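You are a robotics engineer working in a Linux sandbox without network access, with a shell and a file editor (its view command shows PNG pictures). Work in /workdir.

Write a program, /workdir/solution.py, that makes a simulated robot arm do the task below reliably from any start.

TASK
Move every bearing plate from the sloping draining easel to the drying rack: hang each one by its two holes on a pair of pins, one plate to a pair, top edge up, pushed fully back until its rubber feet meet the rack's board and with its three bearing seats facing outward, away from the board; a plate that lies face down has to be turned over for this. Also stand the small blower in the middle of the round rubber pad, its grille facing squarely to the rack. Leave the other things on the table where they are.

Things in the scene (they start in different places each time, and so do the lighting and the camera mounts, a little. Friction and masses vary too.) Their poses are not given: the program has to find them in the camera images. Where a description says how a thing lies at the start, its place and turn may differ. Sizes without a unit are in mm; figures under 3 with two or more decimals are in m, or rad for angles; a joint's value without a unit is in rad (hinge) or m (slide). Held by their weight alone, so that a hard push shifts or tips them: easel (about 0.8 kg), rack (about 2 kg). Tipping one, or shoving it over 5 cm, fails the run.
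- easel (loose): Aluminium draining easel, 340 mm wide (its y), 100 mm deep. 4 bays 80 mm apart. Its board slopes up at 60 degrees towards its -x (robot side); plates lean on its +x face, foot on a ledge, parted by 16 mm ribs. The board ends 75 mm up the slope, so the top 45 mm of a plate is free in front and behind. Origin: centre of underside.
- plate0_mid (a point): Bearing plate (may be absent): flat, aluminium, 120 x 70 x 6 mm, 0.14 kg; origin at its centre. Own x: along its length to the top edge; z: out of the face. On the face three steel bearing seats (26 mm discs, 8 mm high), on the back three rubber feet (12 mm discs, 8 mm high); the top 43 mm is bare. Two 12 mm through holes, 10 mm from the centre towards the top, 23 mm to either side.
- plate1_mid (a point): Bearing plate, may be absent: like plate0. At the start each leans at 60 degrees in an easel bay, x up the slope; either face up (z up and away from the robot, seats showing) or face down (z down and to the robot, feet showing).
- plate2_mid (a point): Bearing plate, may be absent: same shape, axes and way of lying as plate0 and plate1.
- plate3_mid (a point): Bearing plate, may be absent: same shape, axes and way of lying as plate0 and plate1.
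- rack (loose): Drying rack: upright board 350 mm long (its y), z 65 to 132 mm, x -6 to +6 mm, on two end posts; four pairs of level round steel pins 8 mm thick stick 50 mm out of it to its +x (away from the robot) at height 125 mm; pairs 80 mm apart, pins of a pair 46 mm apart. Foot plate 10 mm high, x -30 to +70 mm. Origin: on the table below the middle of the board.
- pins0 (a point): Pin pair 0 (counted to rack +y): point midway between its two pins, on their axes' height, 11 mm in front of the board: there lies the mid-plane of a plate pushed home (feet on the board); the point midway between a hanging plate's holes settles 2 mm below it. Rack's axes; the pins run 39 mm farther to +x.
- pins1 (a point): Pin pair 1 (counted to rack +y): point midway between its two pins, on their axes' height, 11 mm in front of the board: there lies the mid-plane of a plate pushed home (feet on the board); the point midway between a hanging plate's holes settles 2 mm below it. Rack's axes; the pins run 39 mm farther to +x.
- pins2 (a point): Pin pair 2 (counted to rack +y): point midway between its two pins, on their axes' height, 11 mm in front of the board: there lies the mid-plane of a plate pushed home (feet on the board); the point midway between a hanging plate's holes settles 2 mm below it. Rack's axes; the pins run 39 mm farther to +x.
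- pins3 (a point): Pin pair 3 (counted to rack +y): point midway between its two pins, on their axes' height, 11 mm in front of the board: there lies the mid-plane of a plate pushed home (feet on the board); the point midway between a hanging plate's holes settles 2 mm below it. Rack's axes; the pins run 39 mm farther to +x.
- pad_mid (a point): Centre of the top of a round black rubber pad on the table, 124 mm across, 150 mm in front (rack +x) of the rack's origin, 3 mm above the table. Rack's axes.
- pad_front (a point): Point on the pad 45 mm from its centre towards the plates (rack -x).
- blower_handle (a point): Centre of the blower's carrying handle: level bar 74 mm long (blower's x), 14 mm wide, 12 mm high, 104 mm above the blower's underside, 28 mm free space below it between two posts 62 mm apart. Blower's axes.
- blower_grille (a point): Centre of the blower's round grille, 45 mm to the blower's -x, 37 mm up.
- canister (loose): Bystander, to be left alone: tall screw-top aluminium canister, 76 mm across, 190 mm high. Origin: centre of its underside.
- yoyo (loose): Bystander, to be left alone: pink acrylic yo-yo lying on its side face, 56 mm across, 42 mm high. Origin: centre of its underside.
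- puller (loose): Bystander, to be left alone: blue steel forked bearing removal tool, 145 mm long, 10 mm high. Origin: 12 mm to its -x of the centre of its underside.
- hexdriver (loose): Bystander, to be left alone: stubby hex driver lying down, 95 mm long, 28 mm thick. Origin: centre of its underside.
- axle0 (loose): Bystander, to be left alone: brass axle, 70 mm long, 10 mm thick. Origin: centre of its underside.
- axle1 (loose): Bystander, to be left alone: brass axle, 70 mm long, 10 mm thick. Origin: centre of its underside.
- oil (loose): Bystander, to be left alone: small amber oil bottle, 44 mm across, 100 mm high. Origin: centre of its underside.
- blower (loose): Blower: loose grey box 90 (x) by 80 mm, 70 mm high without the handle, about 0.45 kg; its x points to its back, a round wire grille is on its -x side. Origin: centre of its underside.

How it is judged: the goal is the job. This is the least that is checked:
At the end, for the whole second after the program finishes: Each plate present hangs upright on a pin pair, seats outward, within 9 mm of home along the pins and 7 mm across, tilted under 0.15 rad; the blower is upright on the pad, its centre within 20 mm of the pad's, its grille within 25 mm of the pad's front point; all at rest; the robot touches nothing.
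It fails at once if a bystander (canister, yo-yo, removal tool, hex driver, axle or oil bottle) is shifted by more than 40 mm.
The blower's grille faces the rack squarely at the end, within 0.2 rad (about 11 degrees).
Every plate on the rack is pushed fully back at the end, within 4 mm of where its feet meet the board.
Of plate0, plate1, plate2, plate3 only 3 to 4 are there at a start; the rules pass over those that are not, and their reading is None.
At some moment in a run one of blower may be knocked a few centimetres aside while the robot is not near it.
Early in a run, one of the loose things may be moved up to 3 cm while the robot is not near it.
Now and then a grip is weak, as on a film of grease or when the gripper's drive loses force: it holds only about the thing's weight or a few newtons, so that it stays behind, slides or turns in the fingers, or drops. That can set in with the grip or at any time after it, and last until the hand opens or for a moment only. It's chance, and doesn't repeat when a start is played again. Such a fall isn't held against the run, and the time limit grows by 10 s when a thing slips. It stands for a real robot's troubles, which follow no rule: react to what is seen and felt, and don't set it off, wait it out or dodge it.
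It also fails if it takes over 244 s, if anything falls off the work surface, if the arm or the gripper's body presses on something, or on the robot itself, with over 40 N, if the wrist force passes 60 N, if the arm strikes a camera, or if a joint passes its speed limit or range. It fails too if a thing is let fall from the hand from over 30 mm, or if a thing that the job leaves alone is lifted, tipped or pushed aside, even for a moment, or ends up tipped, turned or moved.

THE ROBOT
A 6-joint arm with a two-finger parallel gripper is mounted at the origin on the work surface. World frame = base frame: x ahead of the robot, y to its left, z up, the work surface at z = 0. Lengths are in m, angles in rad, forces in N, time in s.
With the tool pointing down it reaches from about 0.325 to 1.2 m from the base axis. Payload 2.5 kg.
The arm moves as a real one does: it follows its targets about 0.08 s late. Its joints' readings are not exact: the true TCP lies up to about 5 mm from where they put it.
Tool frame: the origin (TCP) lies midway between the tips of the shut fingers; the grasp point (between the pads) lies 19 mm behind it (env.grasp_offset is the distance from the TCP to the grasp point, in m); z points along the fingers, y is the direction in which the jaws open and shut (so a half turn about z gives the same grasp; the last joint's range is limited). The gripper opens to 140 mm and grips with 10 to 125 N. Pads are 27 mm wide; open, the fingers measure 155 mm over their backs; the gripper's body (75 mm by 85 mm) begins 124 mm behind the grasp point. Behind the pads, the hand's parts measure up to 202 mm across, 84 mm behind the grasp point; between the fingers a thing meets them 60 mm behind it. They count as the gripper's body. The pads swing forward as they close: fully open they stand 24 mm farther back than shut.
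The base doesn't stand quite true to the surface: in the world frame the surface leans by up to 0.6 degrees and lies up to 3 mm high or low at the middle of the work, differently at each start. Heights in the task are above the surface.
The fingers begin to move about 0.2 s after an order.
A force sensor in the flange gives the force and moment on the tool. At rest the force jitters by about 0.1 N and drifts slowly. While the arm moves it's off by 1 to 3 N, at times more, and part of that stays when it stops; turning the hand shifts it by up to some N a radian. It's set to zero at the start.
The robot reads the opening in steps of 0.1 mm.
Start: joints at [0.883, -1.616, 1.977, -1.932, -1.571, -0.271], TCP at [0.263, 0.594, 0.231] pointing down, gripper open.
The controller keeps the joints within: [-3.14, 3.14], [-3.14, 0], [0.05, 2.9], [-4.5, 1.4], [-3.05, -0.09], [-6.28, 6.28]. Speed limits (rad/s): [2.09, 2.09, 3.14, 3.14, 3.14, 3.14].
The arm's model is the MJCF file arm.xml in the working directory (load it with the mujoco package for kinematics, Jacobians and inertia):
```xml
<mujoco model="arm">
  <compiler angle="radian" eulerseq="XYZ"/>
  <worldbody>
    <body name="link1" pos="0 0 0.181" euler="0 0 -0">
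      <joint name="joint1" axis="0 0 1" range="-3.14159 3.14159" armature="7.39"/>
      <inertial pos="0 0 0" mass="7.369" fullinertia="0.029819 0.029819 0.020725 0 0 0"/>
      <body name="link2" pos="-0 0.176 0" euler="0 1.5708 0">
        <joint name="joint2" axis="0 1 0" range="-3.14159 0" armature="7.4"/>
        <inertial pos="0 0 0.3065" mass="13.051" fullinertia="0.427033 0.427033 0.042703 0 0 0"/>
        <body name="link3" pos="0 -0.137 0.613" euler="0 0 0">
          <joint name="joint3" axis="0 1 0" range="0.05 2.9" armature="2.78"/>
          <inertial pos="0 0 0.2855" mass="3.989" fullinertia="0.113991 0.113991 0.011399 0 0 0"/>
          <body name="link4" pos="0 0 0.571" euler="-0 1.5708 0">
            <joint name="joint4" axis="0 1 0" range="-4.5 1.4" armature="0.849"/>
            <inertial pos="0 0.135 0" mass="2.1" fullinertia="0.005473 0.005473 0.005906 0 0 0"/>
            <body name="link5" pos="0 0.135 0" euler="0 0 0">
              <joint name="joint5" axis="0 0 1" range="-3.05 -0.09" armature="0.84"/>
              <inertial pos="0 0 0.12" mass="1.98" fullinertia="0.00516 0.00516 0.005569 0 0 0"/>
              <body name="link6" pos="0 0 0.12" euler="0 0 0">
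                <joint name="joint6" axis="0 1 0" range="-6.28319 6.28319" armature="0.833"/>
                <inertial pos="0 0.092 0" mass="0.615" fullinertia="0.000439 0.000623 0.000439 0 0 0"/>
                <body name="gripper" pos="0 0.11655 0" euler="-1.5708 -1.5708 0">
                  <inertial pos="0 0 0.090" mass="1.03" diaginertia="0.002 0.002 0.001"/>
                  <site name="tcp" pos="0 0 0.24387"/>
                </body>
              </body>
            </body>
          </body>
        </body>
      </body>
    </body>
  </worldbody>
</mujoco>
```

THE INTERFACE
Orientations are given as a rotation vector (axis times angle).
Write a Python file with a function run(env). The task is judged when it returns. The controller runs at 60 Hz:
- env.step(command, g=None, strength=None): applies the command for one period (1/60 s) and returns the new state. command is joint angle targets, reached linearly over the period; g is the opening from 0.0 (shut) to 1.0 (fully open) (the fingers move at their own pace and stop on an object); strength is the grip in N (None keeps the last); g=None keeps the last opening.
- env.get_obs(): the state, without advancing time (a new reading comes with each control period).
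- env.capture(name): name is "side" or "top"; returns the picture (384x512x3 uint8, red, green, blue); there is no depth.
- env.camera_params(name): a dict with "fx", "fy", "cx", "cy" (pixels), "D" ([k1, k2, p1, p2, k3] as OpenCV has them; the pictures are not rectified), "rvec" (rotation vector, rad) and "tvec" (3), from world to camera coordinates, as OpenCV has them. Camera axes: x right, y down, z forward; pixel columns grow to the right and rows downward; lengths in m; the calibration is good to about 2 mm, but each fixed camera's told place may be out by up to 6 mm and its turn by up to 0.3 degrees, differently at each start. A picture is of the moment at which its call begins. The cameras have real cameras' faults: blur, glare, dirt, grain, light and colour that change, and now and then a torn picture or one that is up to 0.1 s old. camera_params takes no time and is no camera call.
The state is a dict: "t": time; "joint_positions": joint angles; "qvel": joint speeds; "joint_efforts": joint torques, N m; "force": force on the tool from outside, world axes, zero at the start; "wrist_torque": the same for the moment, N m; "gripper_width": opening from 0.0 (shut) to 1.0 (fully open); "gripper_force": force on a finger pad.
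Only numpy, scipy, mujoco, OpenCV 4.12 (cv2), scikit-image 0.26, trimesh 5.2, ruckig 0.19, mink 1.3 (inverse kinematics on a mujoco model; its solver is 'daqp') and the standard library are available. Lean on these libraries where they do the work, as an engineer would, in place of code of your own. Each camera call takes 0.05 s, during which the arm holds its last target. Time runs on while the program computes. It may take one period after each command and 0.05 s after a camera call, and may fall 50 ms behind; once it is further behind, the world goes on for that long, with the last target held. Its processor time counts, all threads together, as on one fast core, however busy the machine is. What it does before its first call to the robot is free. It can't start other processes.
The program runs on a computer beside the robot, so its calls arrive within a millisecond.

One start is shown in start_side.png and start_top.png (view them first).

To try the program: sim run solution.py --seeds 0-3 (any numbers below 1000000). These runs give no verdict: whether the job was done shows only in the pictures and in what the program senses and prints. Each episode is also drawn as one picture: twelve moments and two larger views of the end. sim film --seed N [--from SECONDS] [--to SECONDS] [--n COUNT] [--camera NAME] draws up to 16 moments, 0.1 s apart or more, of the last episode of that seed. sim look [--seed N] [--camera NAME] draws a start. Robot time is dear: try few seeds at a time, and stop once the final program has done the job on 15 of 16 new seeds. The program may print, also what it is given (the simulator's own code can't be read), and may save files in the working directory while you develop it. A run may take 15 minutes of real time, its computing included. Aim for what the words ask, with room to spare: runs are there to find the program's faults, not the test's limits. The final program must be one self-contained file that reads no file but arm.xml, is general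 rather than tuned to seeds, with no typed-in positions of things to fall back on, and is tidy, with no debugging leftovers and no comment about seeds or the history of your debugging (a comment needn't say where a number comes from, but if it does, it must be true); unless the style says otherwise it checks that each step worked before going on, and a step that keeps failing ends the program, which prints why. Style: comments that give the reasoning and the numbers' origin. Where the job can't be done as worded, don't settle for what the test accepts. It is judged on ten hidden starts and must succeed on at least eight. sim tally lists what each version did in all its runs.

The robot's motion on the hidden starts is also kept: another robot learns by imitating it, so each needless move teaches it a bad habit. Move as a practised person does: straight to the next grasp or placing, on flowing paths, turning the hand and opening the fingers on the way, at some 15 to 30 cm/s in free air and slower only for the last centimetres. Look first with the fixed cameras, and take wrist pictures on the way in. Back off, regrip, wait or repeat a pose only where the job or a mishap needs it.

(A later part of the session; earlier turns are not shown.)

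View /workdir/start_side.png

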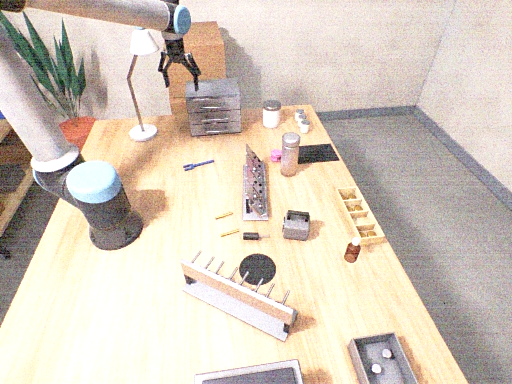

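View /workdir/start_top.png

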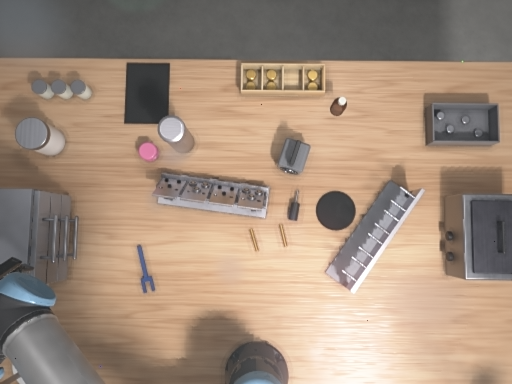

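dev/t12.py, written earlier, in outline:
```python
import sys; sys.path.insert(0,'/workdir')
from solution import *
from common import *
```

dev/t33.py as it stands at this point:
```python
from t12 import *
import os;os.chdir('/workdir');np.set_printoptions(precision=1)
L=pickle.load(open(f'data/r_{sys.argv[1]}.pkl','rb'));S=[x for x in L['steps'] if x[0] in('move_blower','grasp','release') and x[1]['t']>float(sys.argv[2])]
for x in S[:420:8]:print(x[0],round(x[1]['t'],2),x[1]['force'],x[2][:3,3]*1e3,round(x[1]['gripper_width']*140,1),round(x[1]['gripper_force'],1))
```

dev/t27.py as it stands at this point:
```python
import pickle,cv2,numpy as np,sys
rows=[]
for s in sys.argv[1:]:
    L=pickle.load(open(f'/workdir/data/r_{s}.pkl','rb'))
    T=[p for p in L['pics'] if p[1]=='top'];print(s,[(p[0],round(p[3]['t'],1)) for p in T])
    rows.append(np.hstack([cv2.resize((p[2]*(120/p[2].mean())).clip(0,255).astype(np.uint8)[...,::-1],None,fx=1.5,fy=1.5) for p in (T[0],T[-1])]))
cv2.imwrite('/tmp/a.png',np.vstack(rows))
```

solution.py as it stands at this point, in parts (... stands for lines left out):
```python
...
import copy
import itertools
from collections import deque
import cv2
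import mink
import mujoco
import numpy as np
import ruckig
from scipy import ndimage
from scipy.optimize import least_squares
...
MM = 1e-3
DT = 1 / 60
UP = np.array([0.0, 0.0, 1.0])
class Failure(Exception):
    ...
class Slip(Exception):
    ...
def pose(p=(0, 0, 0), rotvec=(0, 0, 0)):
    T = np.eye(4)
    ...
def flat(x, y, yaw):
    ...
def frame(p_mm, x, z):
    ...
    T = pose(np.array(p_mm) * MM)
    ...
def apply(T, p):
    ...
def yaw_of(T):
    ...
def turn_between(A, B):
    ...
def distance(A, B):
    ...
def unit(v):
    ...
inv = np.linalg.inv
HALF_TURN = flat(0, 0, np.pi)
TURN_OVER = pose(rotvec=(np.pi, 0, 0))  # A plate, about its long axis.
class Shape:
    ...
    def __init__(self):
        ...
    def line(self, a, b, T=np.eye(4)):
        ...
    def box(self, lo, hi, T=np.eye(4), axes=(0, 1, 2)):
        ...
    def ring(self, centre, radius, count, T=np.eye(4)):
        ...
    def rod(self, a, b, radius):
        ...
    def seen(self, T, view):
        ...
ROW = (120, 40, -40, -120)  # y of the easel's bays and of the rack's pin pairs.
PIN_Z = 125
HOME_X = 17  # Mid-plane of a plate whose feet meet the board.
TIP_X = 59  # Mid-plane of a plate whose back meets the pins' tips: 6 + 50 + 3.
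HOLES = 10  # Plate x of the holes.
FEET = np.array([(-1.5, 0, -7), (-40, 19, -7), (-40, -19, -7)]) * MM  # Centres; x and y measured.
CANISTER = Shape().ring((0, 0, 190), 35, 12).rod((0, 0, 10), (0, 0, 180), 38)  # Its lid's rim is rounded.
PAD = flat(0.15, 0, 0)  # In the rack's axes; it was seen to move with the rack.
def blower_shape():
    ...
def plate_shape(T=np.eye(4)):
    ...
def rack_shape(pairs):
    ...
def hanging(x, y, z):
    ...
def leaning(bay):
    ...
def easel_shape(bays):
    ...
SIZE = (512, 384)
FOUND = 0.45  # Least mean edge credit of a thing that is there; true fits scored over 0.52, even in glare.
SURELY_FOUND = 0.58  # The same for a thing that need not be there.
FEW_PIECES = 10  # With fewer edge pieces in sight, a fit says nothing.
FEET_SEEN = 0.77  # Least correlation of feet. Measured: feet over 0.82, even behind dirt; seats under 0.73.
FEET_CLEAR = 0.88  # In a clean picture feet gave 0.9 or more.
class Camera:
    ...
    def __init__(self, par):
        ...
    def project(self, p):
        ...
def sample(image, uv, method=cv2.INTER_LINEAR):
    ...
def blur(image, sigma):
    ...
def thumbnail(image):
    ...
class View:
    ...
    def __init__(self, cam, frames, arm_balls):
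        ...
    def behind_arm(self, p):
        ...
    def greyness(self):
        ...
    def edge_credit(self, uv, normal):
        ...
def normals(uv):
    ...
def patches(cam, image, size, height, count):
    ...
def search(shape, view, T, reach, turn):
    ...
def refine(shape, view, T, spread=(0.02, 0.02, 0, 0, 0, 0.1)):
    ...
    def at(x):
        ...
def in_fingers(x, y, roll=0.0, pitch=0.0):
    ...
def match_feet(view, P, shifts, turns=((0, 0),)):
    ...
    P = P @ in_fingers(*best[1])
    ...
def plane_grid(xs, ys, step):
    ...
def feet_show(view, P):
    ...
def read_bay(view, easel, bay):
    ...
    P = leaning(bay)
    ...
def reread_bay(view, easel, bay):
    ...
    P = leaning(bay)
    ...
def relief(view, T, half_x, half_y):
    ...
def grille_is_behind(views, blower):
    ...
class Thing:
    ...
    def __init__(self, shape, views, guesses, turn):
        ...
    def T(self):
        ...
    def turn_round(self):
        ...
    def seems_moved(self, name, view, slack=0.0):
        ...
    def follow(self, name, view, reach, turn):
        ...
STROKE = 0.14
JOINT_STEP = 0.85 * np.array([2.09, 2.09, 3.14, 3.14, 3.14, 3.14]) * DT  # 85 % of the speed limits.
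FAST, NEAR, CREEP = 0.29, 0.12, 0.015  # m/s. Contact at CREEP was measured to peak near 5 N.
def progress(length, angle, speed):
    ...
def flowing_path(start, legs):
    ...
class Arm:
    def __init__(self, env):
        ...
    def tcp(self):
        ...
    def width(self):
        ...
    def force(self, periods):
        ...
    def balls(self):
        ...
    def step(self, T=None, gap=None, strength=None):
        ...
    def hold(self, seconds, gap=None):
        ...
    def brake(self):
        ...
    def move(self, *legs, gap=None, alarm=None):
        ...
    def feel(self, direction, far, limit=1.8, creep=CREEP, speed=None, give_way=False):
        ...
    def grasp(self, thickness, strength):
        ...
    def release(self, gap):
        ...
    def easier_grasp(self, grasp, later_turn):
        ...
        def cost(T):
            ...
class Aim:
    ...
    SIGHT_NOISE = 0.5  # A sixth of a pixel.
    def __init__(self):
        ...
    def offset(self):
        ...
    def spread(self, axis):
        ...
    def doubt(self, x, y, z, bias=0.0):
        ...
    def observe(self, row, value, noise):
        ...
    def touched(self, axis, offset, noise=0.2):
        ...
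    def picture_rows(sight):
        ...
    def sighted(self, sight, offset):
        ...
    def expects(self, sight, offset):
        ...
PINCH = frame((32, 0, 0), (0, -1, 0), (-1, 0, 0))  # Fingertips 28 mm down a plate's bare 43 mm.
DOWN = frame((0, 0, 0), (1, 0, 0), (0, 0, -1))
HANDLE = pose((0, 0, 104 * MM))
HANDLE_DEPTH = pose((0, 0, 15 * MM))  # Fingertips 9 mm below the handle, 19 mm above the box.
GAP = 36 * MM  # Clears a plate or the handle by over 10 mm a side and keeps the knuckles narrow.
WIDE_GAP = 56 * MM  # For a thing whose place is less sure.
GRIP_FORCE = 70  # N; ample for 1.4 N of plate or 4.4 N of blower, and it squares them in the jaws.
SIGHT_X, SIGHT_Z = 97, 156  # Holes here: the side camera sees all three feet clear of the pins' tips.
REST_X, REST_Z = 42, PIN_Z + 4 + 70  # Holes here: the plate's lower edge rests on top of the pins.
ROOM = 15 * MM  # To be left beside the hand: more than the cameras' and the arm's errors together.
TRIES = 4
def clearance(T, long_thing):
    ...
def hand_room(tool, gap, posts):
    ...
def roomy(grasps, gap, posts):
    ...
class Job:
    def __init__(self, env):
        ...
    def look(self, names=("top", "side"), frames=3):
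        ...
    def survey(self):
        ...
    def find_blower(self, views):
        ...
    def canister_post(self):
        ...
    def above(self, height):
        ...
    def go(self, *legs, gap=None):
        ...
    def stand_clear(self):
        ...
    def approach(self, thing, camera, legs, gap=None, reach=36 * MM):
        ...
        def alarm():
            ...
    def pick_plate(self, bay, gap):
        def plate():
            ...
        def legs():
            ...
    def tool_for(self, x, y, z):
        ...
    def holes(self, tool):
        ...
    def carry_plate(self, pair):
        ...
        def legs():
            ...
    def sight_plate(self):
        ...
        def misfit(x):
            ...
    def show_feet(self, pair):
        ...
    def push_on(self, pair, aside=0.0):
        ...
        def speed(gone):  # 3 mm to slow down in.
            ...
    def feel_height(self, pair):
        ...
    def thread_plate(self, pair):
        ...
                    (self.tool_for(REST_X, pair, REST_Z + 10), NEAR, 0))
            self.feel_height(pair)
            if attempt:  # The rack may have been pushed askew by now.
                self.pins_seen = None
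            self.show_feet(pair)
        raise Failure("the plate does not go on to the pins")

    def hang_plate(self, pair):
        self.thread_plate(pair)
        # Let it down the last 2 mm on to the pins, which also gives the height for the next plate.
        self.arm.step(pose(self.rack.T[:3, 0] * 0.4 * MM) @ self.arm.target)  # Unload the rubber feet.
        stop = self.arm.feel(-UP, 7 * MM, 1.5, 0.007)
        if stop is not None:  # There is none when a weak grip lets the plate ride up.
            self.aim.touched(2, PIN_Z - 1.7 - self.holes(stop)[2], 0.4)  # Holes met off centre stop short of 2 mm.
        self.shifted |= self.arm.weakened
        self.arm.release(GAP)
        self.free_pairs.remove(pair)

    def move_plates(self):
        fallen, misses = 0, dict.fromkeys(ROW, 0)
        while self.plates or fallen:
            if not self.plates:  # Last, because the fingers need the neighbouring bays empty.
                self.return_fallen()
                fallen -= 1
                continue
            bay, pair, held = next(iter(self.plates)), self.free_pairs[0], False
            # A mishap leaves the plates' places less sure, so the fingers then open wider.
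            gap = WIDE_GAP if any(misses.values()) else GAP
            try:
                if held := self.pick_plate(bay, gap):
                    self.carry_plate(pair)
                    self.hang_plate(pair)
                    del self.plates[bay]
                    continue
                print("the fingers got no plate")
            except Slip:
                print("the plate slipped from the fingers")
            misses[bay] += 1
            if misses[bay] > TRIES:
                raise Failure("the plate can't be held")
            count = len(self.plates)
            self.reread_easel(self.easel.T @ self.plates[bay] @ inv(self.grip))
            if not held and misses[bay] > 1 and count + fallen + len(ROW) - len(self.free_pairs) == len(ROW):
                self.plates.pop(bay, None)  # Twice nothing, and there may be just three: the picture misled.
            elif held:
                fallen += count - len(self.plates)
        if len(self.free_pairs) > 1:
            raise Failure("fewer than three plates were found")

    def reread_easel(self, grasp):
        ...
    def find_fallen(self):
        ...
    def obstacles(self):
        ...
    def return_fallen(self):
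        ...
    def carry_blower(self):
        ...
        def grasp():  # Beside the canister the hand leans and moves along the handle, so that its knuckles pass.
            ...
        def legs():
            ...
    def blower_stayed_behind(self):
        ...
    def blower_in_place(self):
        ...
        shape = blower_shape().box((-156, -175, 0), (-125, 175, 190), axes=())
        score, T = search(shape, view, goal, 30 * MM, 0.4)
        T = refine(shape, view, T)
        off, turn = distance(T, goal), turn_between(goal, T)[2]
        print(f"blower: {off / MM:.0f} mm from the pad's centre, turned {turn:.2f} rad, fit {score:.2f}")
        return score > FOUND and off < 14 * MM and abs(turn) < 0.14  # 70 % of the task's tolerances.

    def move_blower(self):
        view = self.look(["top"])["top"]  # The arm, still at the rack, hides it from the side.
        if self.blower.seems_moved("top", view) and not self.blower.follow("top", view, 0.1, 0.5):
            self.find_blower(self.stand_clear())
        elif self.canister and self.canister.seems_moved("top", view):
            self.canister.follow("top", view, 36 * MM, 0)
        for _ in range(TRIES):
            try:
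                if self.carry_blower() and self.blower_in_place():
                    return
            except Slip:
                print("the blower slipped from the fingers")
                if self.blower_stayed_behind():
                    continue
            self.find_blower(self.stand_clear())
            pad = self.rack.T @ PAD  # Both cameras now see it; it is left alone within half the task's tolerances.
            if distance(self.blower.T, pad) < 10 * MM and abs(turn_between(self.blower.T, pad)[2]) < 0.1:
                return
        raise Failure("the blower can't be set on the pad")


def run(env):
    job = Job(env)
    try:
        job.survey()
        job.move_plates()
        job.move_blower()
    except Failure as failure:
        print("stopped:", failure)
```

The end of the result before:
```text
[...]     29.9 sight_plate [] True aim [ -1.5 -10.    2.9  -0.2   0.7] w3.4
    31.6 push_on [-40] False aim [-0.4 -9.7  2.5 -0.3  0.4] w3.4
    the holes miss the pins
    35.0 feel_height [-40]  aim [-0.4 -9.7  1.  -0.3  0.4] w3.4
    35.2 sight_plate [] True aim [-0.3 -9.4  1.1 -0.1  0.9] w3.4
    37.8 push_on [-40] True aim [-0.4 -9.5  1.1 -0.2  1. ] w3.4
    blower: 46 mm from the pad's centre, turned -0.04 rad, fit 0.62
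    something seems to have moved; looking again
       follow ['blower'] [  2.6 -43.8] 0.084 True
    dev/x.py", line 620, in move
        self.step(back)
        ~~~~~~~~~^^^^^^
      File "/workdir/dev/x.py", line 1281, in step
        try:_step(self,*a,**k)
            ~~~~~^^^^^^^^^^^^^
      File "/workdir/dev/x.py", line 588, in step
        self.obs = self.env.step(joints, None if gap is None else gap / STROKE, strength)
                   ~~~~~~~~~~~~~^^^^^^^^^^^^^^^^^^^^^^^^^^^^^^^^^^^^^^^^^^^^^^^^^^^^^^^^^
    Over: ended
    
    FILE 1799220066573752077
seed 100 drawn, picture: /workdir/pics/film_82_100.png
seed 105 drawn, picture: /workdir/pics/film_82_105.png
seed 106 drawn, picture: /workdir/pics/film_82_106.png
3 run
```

```bash
cd /workdir/dev && cat > t35.py <<'E'
from t12 import *
import os;os.chdir('/workdir');np.set_printoptions(precision=2)
sh=lambda T:(np.r_[T[:2,3]*1e3,yaw_of(T)])
def draw(v,items,im,R=32,k=5):
    T=items[0][1];u,w=v.cam.project(apply(T,(0,0,.05))).astype(int);im=zoom(cv2.remap(im,*v.cam.maps,1),u-R,w-R,u+R,w+R,k);im=(im*(130/im.mean())).clip(0,255).astype(np.uint8)
    for (s_,T),col in zip(items,((0,255,0),(0,0,255))):
        for p in v.cam.project(apply(T,s_.seen(T,v)))[:,::2].reshape(-1,2): cv2.circle(im,tuple(((p-(u-R,w-R)+.5)*k).astype(int).tolist()),1,col,-1)
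    return im
def replay(s):
    L=pickle.load(open(f'data/r_{s}.pkl','rb'))
    class Env:
        k=0
        def get_obs(s): return L['pics'][0][3]
        def camera_params(s,n): return L['par'][n]
        def capture(s,n): s.k+=1; return L['pics'][s.k-1][2]
    J=Job(Env());J.survey();G=[]
    for p in L['pics']:
        if p[0] in('survey','move_blower','verdict'):
            if G and G[-1][0][1]==p[1] and abs(G[-1][0][3]['t']-p[3]['t'])<.01: G[-1].append(p)
            else: G.append([p])
    def V(ps): J.arm.obs=ps[0][3];return View(J.cams[ps[0][1]],[p[2] for p in ps],J.arm.balls())
    return L,J,G,V
if __name__=='__main__':
  rows=[]
  for s in (100,105,106):
    L,J,G,V=replay(s);B=J.blower;print(s,[(g[0][1],len(g),round(g[0][3]['t'],1)) for g in G])
    print(' survey',[sh(T) for T in B.seen.values()],B.scores,'rack',[sh(T@PAD) for T in J.rack.seen.values()],'easel',[sh(T) for T in J.easel.seen.values()])
    print(' grasps',[e['tcp'][:3,3]*1e3 for e in L['ev'] if e['name'] in('grasp','release') and e['tcp'][2,3]<.11 ])
    r=[draw(V(g),[(B.shape,B.seen[g[0][1]])],g[0][2]) for g in G[:2]]
    v=V(G[2])
    if B.seems_moved('top',v):B.follow('top',v,.1,.5)
    r+=[draw(V(g),[(B.shape,B.seen[g[0][1]])],g[0][2]) for g in G[2:4]];rows.append(r)
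    R=L['ev'][-1]['rack'];g=G[4];r.append(draw(V(g),[(B.shape,R['side']@PAD),(rack_shape([]),R['side'])],g[0][2]))
    J.find_blower({g[0][1]:V(g) for g in G[5:7]});B=J.blower;print(' refind',[sh(T) for T in B.seen.values()],B.scores)
    r+=[draw(V(g),[(B.shape,B.seen[g[0][1]]),(rack_shape([]),R[g[0][1]])],g[0][2]) for g in G[5:7]]
  cv2.imwrite('/tmp/a.png',np.vstack([np.hstack(r[:4]) for r in rows]+[np.hstack(r[4:]+[r[0]*0]) for r in rows]))
E
OMP_NUM_THREADS=1 python t35.py
```

View /tmp/a.png

```text
100 [('top', 3, 0.0), ('side', 3, 0.0), ('top', 3, 44.7), ('side', 1, 47.0), ('side', 3, 53.0), ('top', 3, 56.8), ('side', 3, 56.8), ('side', 1, 60.7), ('side', 3, 67.9), ('top', 3, 71.8), ('side', 3, 71.8), ('side', 1, 75.7), ('side', 3, 82.9), ('top', 3, 86.8), ('side', 3, 86.8), ('side', 1, 90.7), ('side', 3, 97.9), ('top', 3, 101.8), ('side', 3, 101.8), ('top', 3, 102.4), ('side', 3, 102.4)]
 survey [array([662.94, -32.35,  -0.51]), array([665.  , -33.18,  -0.55])] {'top': np.float64(0.5819190920500961), 'side': np.float64(0.6414484870581547)} rack [array([ 539.64, -174.36,    1.05]), array([ 539.73, -169.42,    1.05])] easel [array([540.54, 222.06,  -0.11]), array([537.6 , 219.81,  -0.11])]
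 grasps [array([535.48, 342.01, 109.58]), array([526.84, 262.46, 109.53]), array([518.24, 182.94, 109.53]), array([509.66, 103.43, 109.55]), array([711.88, -30.36,  89.16]), array([ 539.64, -171.85,   92.79]), array([ 533.33, -183.87,   88.98]), array([ 539.68, -171.87,   89.7 ]), array([ 540.97, -186.23,   88.91]), array([ 539.68, -171.88,   89.71]), array([ 540.71, -186.33,   89.17]), array([ 539.67, -171.87,   89.84])]
 refind [array([ 534.41, -183.72,   -2.1 ]), array([ 532.43, -184.21,   -2.12])] {'top': np.float64(0.6181946235928926), 'side': np.float64(0.6652421383338886)}
105 [('top', 3, 0.0), ('side', 3, 0.0), ('top', 3, 35.1), ('side', 1, 37.9), ('side', 3, 44.7), ('top', 3, 48.8), ('side', 3, 48.8), ('side', 1, 52.8), ('side', 3, 58.1), ('top', 3, 62.3), ('side', 3, 62.3)]
 survey [array([717.19, -10.92,   0.23]), array([708.97, -23.09,   0.26])] {'top': np.float64(0.5625274260522053), 'side': np.float64(0.6421286451681519)} rack [array([ 520.4 , -251.74,    0.95]), array([ 514.33, -263.09,    0.95])] easel [array([601.44, 150.22,  -0.21]), array([589.32, 138.75,  -0.2 ])]
 grasps [array([603.54, 265.33, 109.55]), array([587.26, 187.01, 109.56]), array([554.66,  30.4 , 109.5 ]), array([713.34, -17.32,  89.32]), array([ 517.32, -257.39,   93.9 ]), array([ 474.62, -232.39,   89.21]), array([ 517.35, -257.39,   88.78])]
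 refind [array([ 477.47, -229.15,    0.92]), array([ 471.68, -235.59,    0.91])] {'top': np.float64(0.5981765064586013), 'side': np.float64(0.6026368504337278)}
106 [('top', 3, 0.0), ('side', 3, 0.0), ('top', 3, 38.4), ('side', 1, 40.8), ('side', 3, 46.6), ('top', 3, 50.5), ('side', 3, 50.5), ('side', 1, 54.4), ('side', 3, 54.5)]
 survey [array([685.65,  42.29,   1.08]), array([686.96,  38.16,   1.02])] {'top': np.float64(0.6435811590679142), 'side': np.float64(0.643563228126562)} rack [array([ 584.38, -152.46,    0.87]), array([ 585.83, -153.38,    0.87])] easel [array([463.21, 206.22,   0.27]), array([465.1 , 207.73,   0.27])]
 grasps [array([416.18, 318.21, 109.56]), array([458.8 , 164.03, 109.54]), array([480.11,  86.94, 109.52]), array([686.23,  40.36,  89.19]), array([ 585.07, -152.89,   90.16])]
 refind [array([ 570.31, -139.12,   -0.09]), array([ 565.53, -129.13,   -0.16])] {'top': np.float64(0.6168071960707114), 'side': np.float64(0.4999265146722948)}
```

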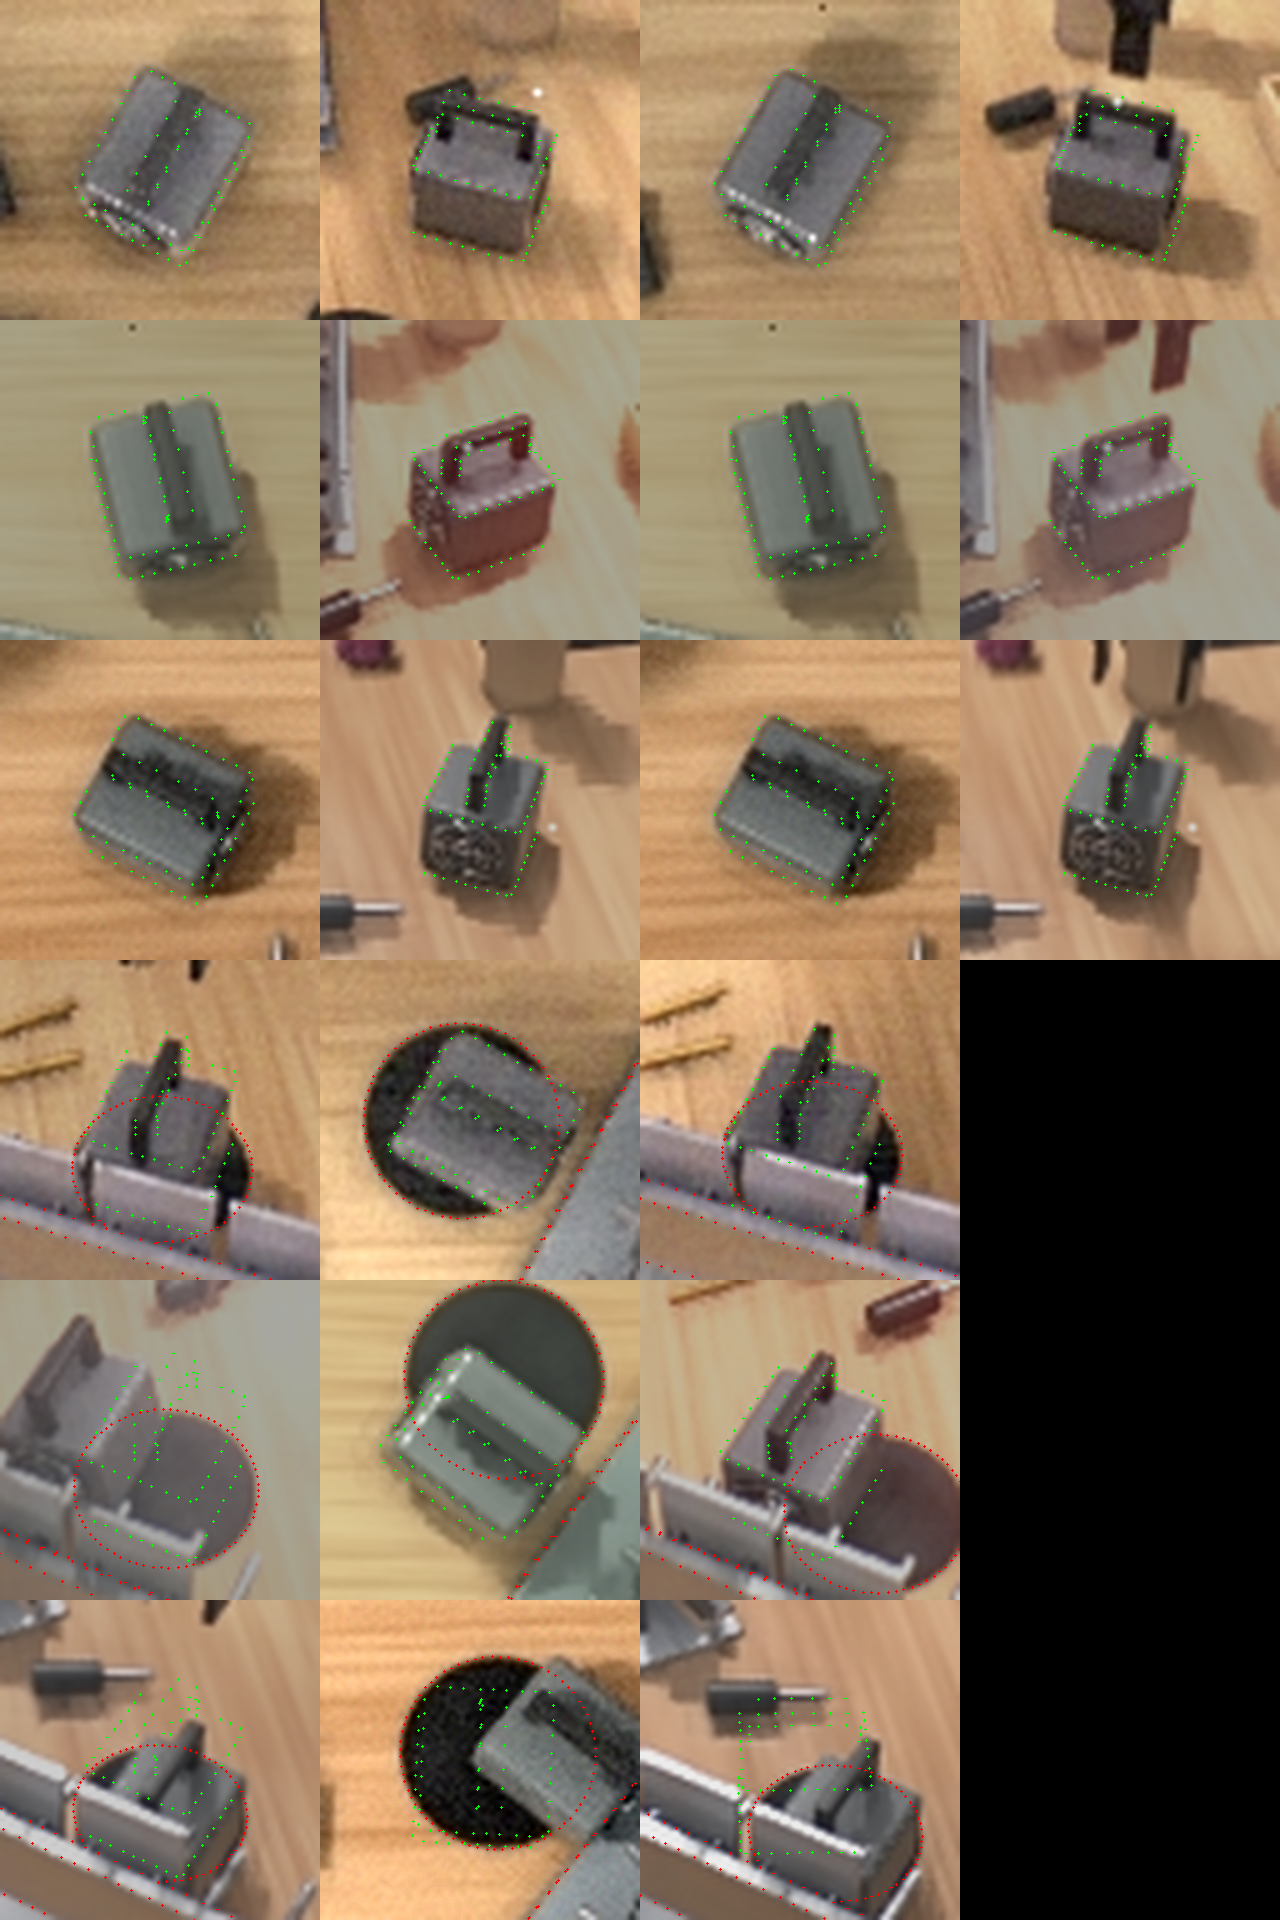

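```bash
cd /workdir/dev && python t33.py 105 42.8 | head -16; python t33.py 106 44.8 | head -16; cd ..; sim film --seed 105 --from 43.5 --to 45.0 --n 16 --camera side
```

```text
move_blower 42.81 [-0.8 -5.5 -3.6] [ 517.4 -257.4  108.3] 10.5 70.0
move_blower 42.94 [-1.7 -5.8 -4.7] [ 517.4 -257.4  103. ] 10.5 70.0
move_blower 43.08 [-1.6 -5.4 -5. ] [ 517.4 -257.4   98.9] 10.5 70.0
move_blower 43.21 [-1.6 -5.3 -5. ] [ 517.4 -257.4   97.3] 10.5 70.0
move_blower 43.34 [-1.8 -5.4 -4.8] [ 517.4 -257.4   95.7] 10.5 70.0
move_blower 43.48 [-1.8 -5.8 -4.7] [ 517.4 -257.4   94.1] 10.5 70.0
release 43.61 [-2.  -5.9 -0.4] [ 517.4 -257.4   94. ] 10.5 70.5
release 43.74 [-1.9 -5.9 -0.9] [ 517.4 -257.4   94. ] 10.5 70.4
move_blower 43.88 [-1.5 -5.3  0. ] [ 517.4 -257.4   94. ] 35.7 0.0
move_blower 44.01 [-1.5 -5.4 -1.2] [ 517.4 -257.4  100. ] 36.0 0.0
move_blower 44.14 [-2.1 -4.2 -1.7] [ 517.4 -257.4  122.8] 36.0 0.0
move_blower 44.27 [-1.1 -5.8 -1.7] [ 517.4 -257.4  159.4] 36.0 0.0
move_blower 44.41 [-1.5 -5.3  0.2] [ 517.4 -257.4  193.3] 36.0 0.0
move_blower 44.54 [-0.9 -5.7  0.6] [ 517.4 -257.4  211.1] 36.0 0.0
move_blower 44.67 [-1.4 -5.4  0.1] [ 517.4 -257.4  214. ] 36.0 0.0
move_blower 44.96 [-2.  -5.2 -1.1] [ 517.4 -257.4  217.1] 36.0 0.0
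move_blower 44.82 [ 0.4 -0.1 -4.1] [ 585.1 -152.9   97.9] 10.6 68.9
move_blower 44.95 [ 0.8  0.2 -3.9] [ 585.1 -152.9   96.3] 10.6 68.9
move_blower 45.08 [ 0.3  0.1 -3.9] [ 585.1 -152.9   94.7] 10.6 68.9
move_blower 45.22 [ 0.6 -0.3 -4.2] [ 585.1 -152.9   93.1] 10.6 68.9
move_blower 45.35 [ 0.7  0.3 -4.1] [ 585.1 -152.9   91.5] 10.6 68.9
move_blower 45.48 [-0.2  0.5 -3.6] [ 585.1 -152.9   89.9] 10.6 69.0
release 45.62 [-3.9  1.6  6.4] [ 585.1 -152.9   90.2] 10.6 70.1
release 45.75 [-0.2  0.6 -0.4] [ 585.1 -152.9   90.2] 16.5 0.0
move_blower 45.88 [0.3 0.3 0.2] [ 585.1 -152.9   90.6] 36.0 0.0
move_blower 46.02 [ 0.3 -0.4 -1.6] [ 585.1 -152.9  100.3] 36.0 0.0
move_blower 46.15 [ 0.5  0.1 -3.1] [ 585.1 -152.9  127.4] 36.0 0.0
move_blower 46.28 [ 2.3  0.  -0. ] [ 585.1 -152.9  165.1] 36.0 0.0
move_blower 46.42 [0.1 0.5 2.9] [ 585.1 -152.9  195.7] 36.0 0.0
move_blower 46.55 [ 0.9 -0.2  2.2] [ 585.1 -152.9  209. ] 36.0 0.0
move_blower 46.83 [ 0.3  0.2 -0. ] [ 585.1 -152.9  210.2] 36.0 0.0
move_blower 46.97 [ 0.3  0.1 -1. ] [ 585.1 -152.9  216.3] 36.0 0.0
picture: /workdir/pics/part_5_105.png
```

```bash
cd /workdir && python - <<'E'
import cv2,numpy as np
im=cv2.imread('pics/part_5_105.png');h,w=im.shape[0]//4,im.shape[1]//4
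T=[cv2.resize(im[i*h+70:i*h+190,j*w+100:j*w+220],None,fx=3,fy=3,interpolation=cv2.INTER_CUBIC) for i in range(4) for j in range(4)]
cv2.imwrite('/tmp/a.png',np.vstack([np.hstack(T[i*4:i*4+4]) for i in range(4)]))
E
```

View /tmp/a.png

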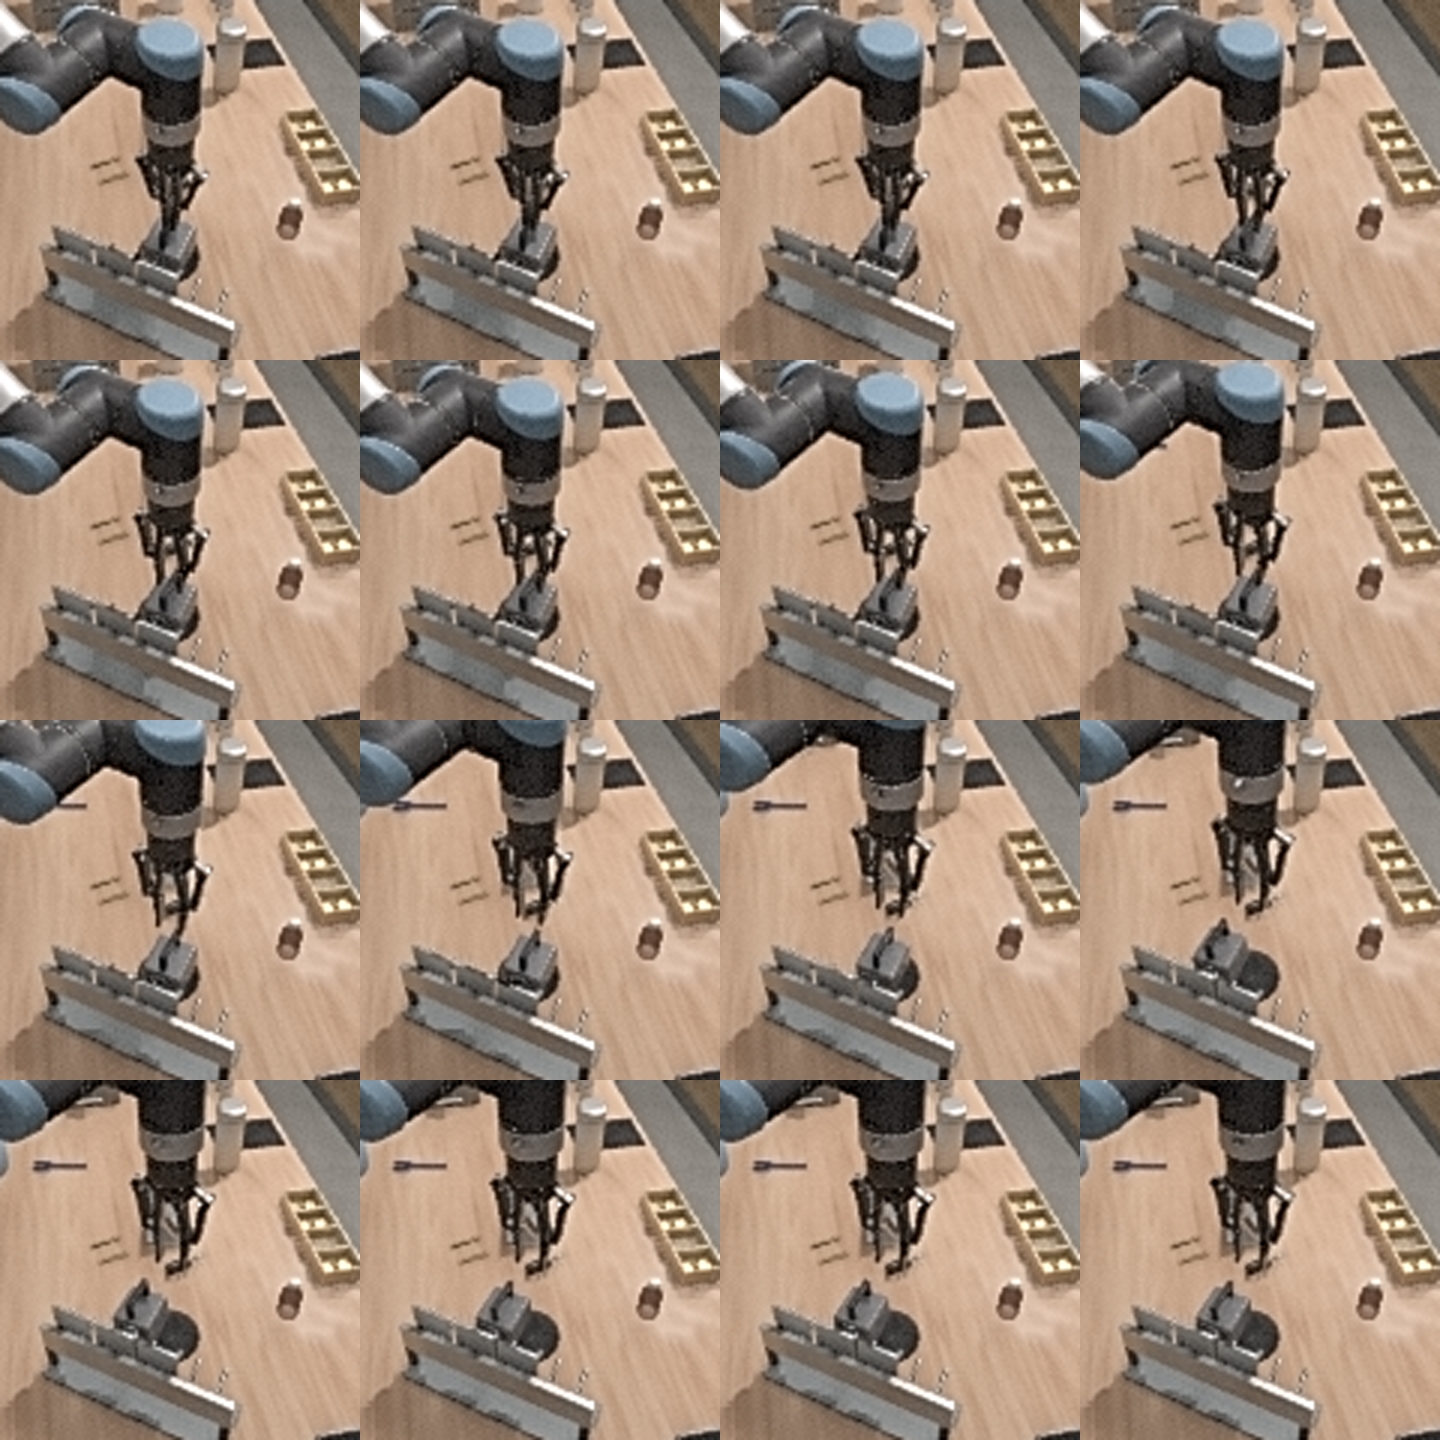

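```bash
cd /workdir/dev && cat > t36.py <<'E'
from t35 import *
np.set_printoptions(precision=1)
shape=blower_shape().box((-156, -175, 0), (-125, 175, 190), axes=())
for s in (3,4,5,9,11,12,13,14,16,17,18,19,21,23,24,25,100,105,106):
    L,J,G,V=replay(s);ev=L['ev'];rel=[e for e in ev if e['name']=='release' and e['tcp'][2,3]<.11]
    if not rel: print(s,'none');continue
    e=rel[-1] if s not in(100,) else rel[0];R=e['rack'];gr=[g for g in ev if g['name']=='grasp' and g['t']<e['t']][-1]
    out=[]
    for n in('side','top'):
        g=[g for g in G if g[0][1]==n and g[0][3]['t']>e['t']]
        if not g: continue
        v=V(g[0]);goal=R[n]@PAD@pose(3*MM*UP);S=shape if n=='side' else blower_shape()
        sc,T=search(S,v,goal,.024,.3);T=refine(S,v,T);d=inv(goal)@T
        false=max(search(S,v,goal@flat(x,y,0),.024,.5)[0] for x in(-.05,0,.05,.1) for y in(-.1,-.05,0,.05,.1) if x or y)
        out+=[n,d[:2,3]*1e3,'%.2f'%yaw_of(d),'%.2f/%.2f false %.2f'%(sc,J.blower.scores[n],false)]
    print(s,'aimx %.1f'%e['aim'][0],'turn %.2f'%np.arccos(np.clip(gr['tcp'][:3,1]@e['tcp'][:3,1],-1,1)),'meany %.1f'%np.mean([x['aim'][1] for x in ev if x['name']=='hang_plate']),*out)
E
OMP_NUM_THREADS=1 python t36.py
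```

```text
3 aimx -0.9 turn 1.08 meany -3.5 side [-6.7 -3.6] 0.00 0.72/0.72 false 0.66 top [-1.8 -2.8] 0.03 0.65/0.59 false 0.53
4 aimx -2.3 turn 0.29 meany 0.4 side [-2.8 -1.8] -0.02 0.69/0.69 false 0.63 top [ 0.5 -0.6] 0.02 0.66/0.61 false 0.53
5 aimx -0.8 turn 1.36 meany -2.1 side [-6.2 -5. ] -0.02 0.62/0.70 false 0.58
9 aimx 2.4 turn 0.74 meany -3.6 side [-5.8 -6.3] -0.02 0.66/0.68 false 0.62
11 aimx -1.8 turn 1.40 meany -0.4 side [-2.2 -2.8] -0.00 0.67/0.63 false 0.57
12 aimx 3.3 turn 0.46 meany 3.7 side [-0.5 -1.8] 0.00 0.66/0.65 false 0.58 top [ 4.1 -0.2] 0.04 0.61/0.61 false 0.56
13 aimx 3.1 turn 0.47 meany 1.3 side [-3.6 -0.5] 0.11 0.68/0.68 false 0.62
14 aimx 0.5 turn 0.64 meany -1.6 side [-5.4 -3.7] -0.03 0.71/0.68 false 0.63
16 aimx -3.7 turn 0.67 meany -3.1 side [-6.1 -3.6] -0.02 0.75/0.67 false 0.59
17 aimx 1.8 turn 0.32 meany 2.0 side [-7.4 -2.1] -0.01 0.71/0.66 false 0.62 top [-0.3  1.1] -0.00 0.64/0.59 false 0.52
18 aimx 7.1 turn 0.18 meany 3.3 side [-4.5 -2.9] -0.00 0.72/0.65 false 0.62 top [-1.4 -0.8] 0.01 0.67/0.58 false 0.52
19 aimx 5.7 turn 1.50 meany 0.2 side [-0.6 -8.8] -0.01 0.71/0.71 false 0.58 top [ 2.6 -8.6] 0.04 0.67/0.56 false 0.60
21 aimx 2.4 turn 0.25 meany -1.5 side [-1.7 -1.8] -0.02 0.65/0.64 false 0.59 top [-0.9 -3.9] -0.02 0.63/0.61 false 0.57
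23 aimx -3.7 turn 0.57 meany -2.7 side [-6.8 -2.9] -0.01 0.70/0.67 false 0.59 top [-2.4  0.1] -0.03 0.61/0.58 false 0.55
24 aimx 0.0 turn 2.22 meany 0.7 side [-4.3  0.9] 0.02 0.67/0.69 false 0.66 top [-6.4 -0.9] 0.02 0.66/0.66 false 0.55
25 aimx 3.2 turn 1.14 meany -0.0 side [ 0.9 -3.9] -0.01 0.67/0.67 false 0.60 top [ 1.  -1.1] -0.04 0.55/0.52 false 0.51
100 aimx -7.0 turn 1.59 meany -5.0 side [-19.1  -2.2] -0.03 0.72/0.64 false 0.62 top [-10.6   0.2] -0.01 0.61/0.58 false 0.54
105 aimx 5.7 turn 0.04 meany -0.4 side [-0.3 -1.7] -0.04 0.52/0.64 false 0.51 top [-1.5 -4.7] -0.02 0.59/0.56 false 0.51
106 aimx -0.4 turn 0.18 meany -6.5 side [-39.6 -23.7] -0.01 0.56/0.64 false 0.62 top [-2.6 23. ] -0.32 0.57/0.64 false 0.66
```

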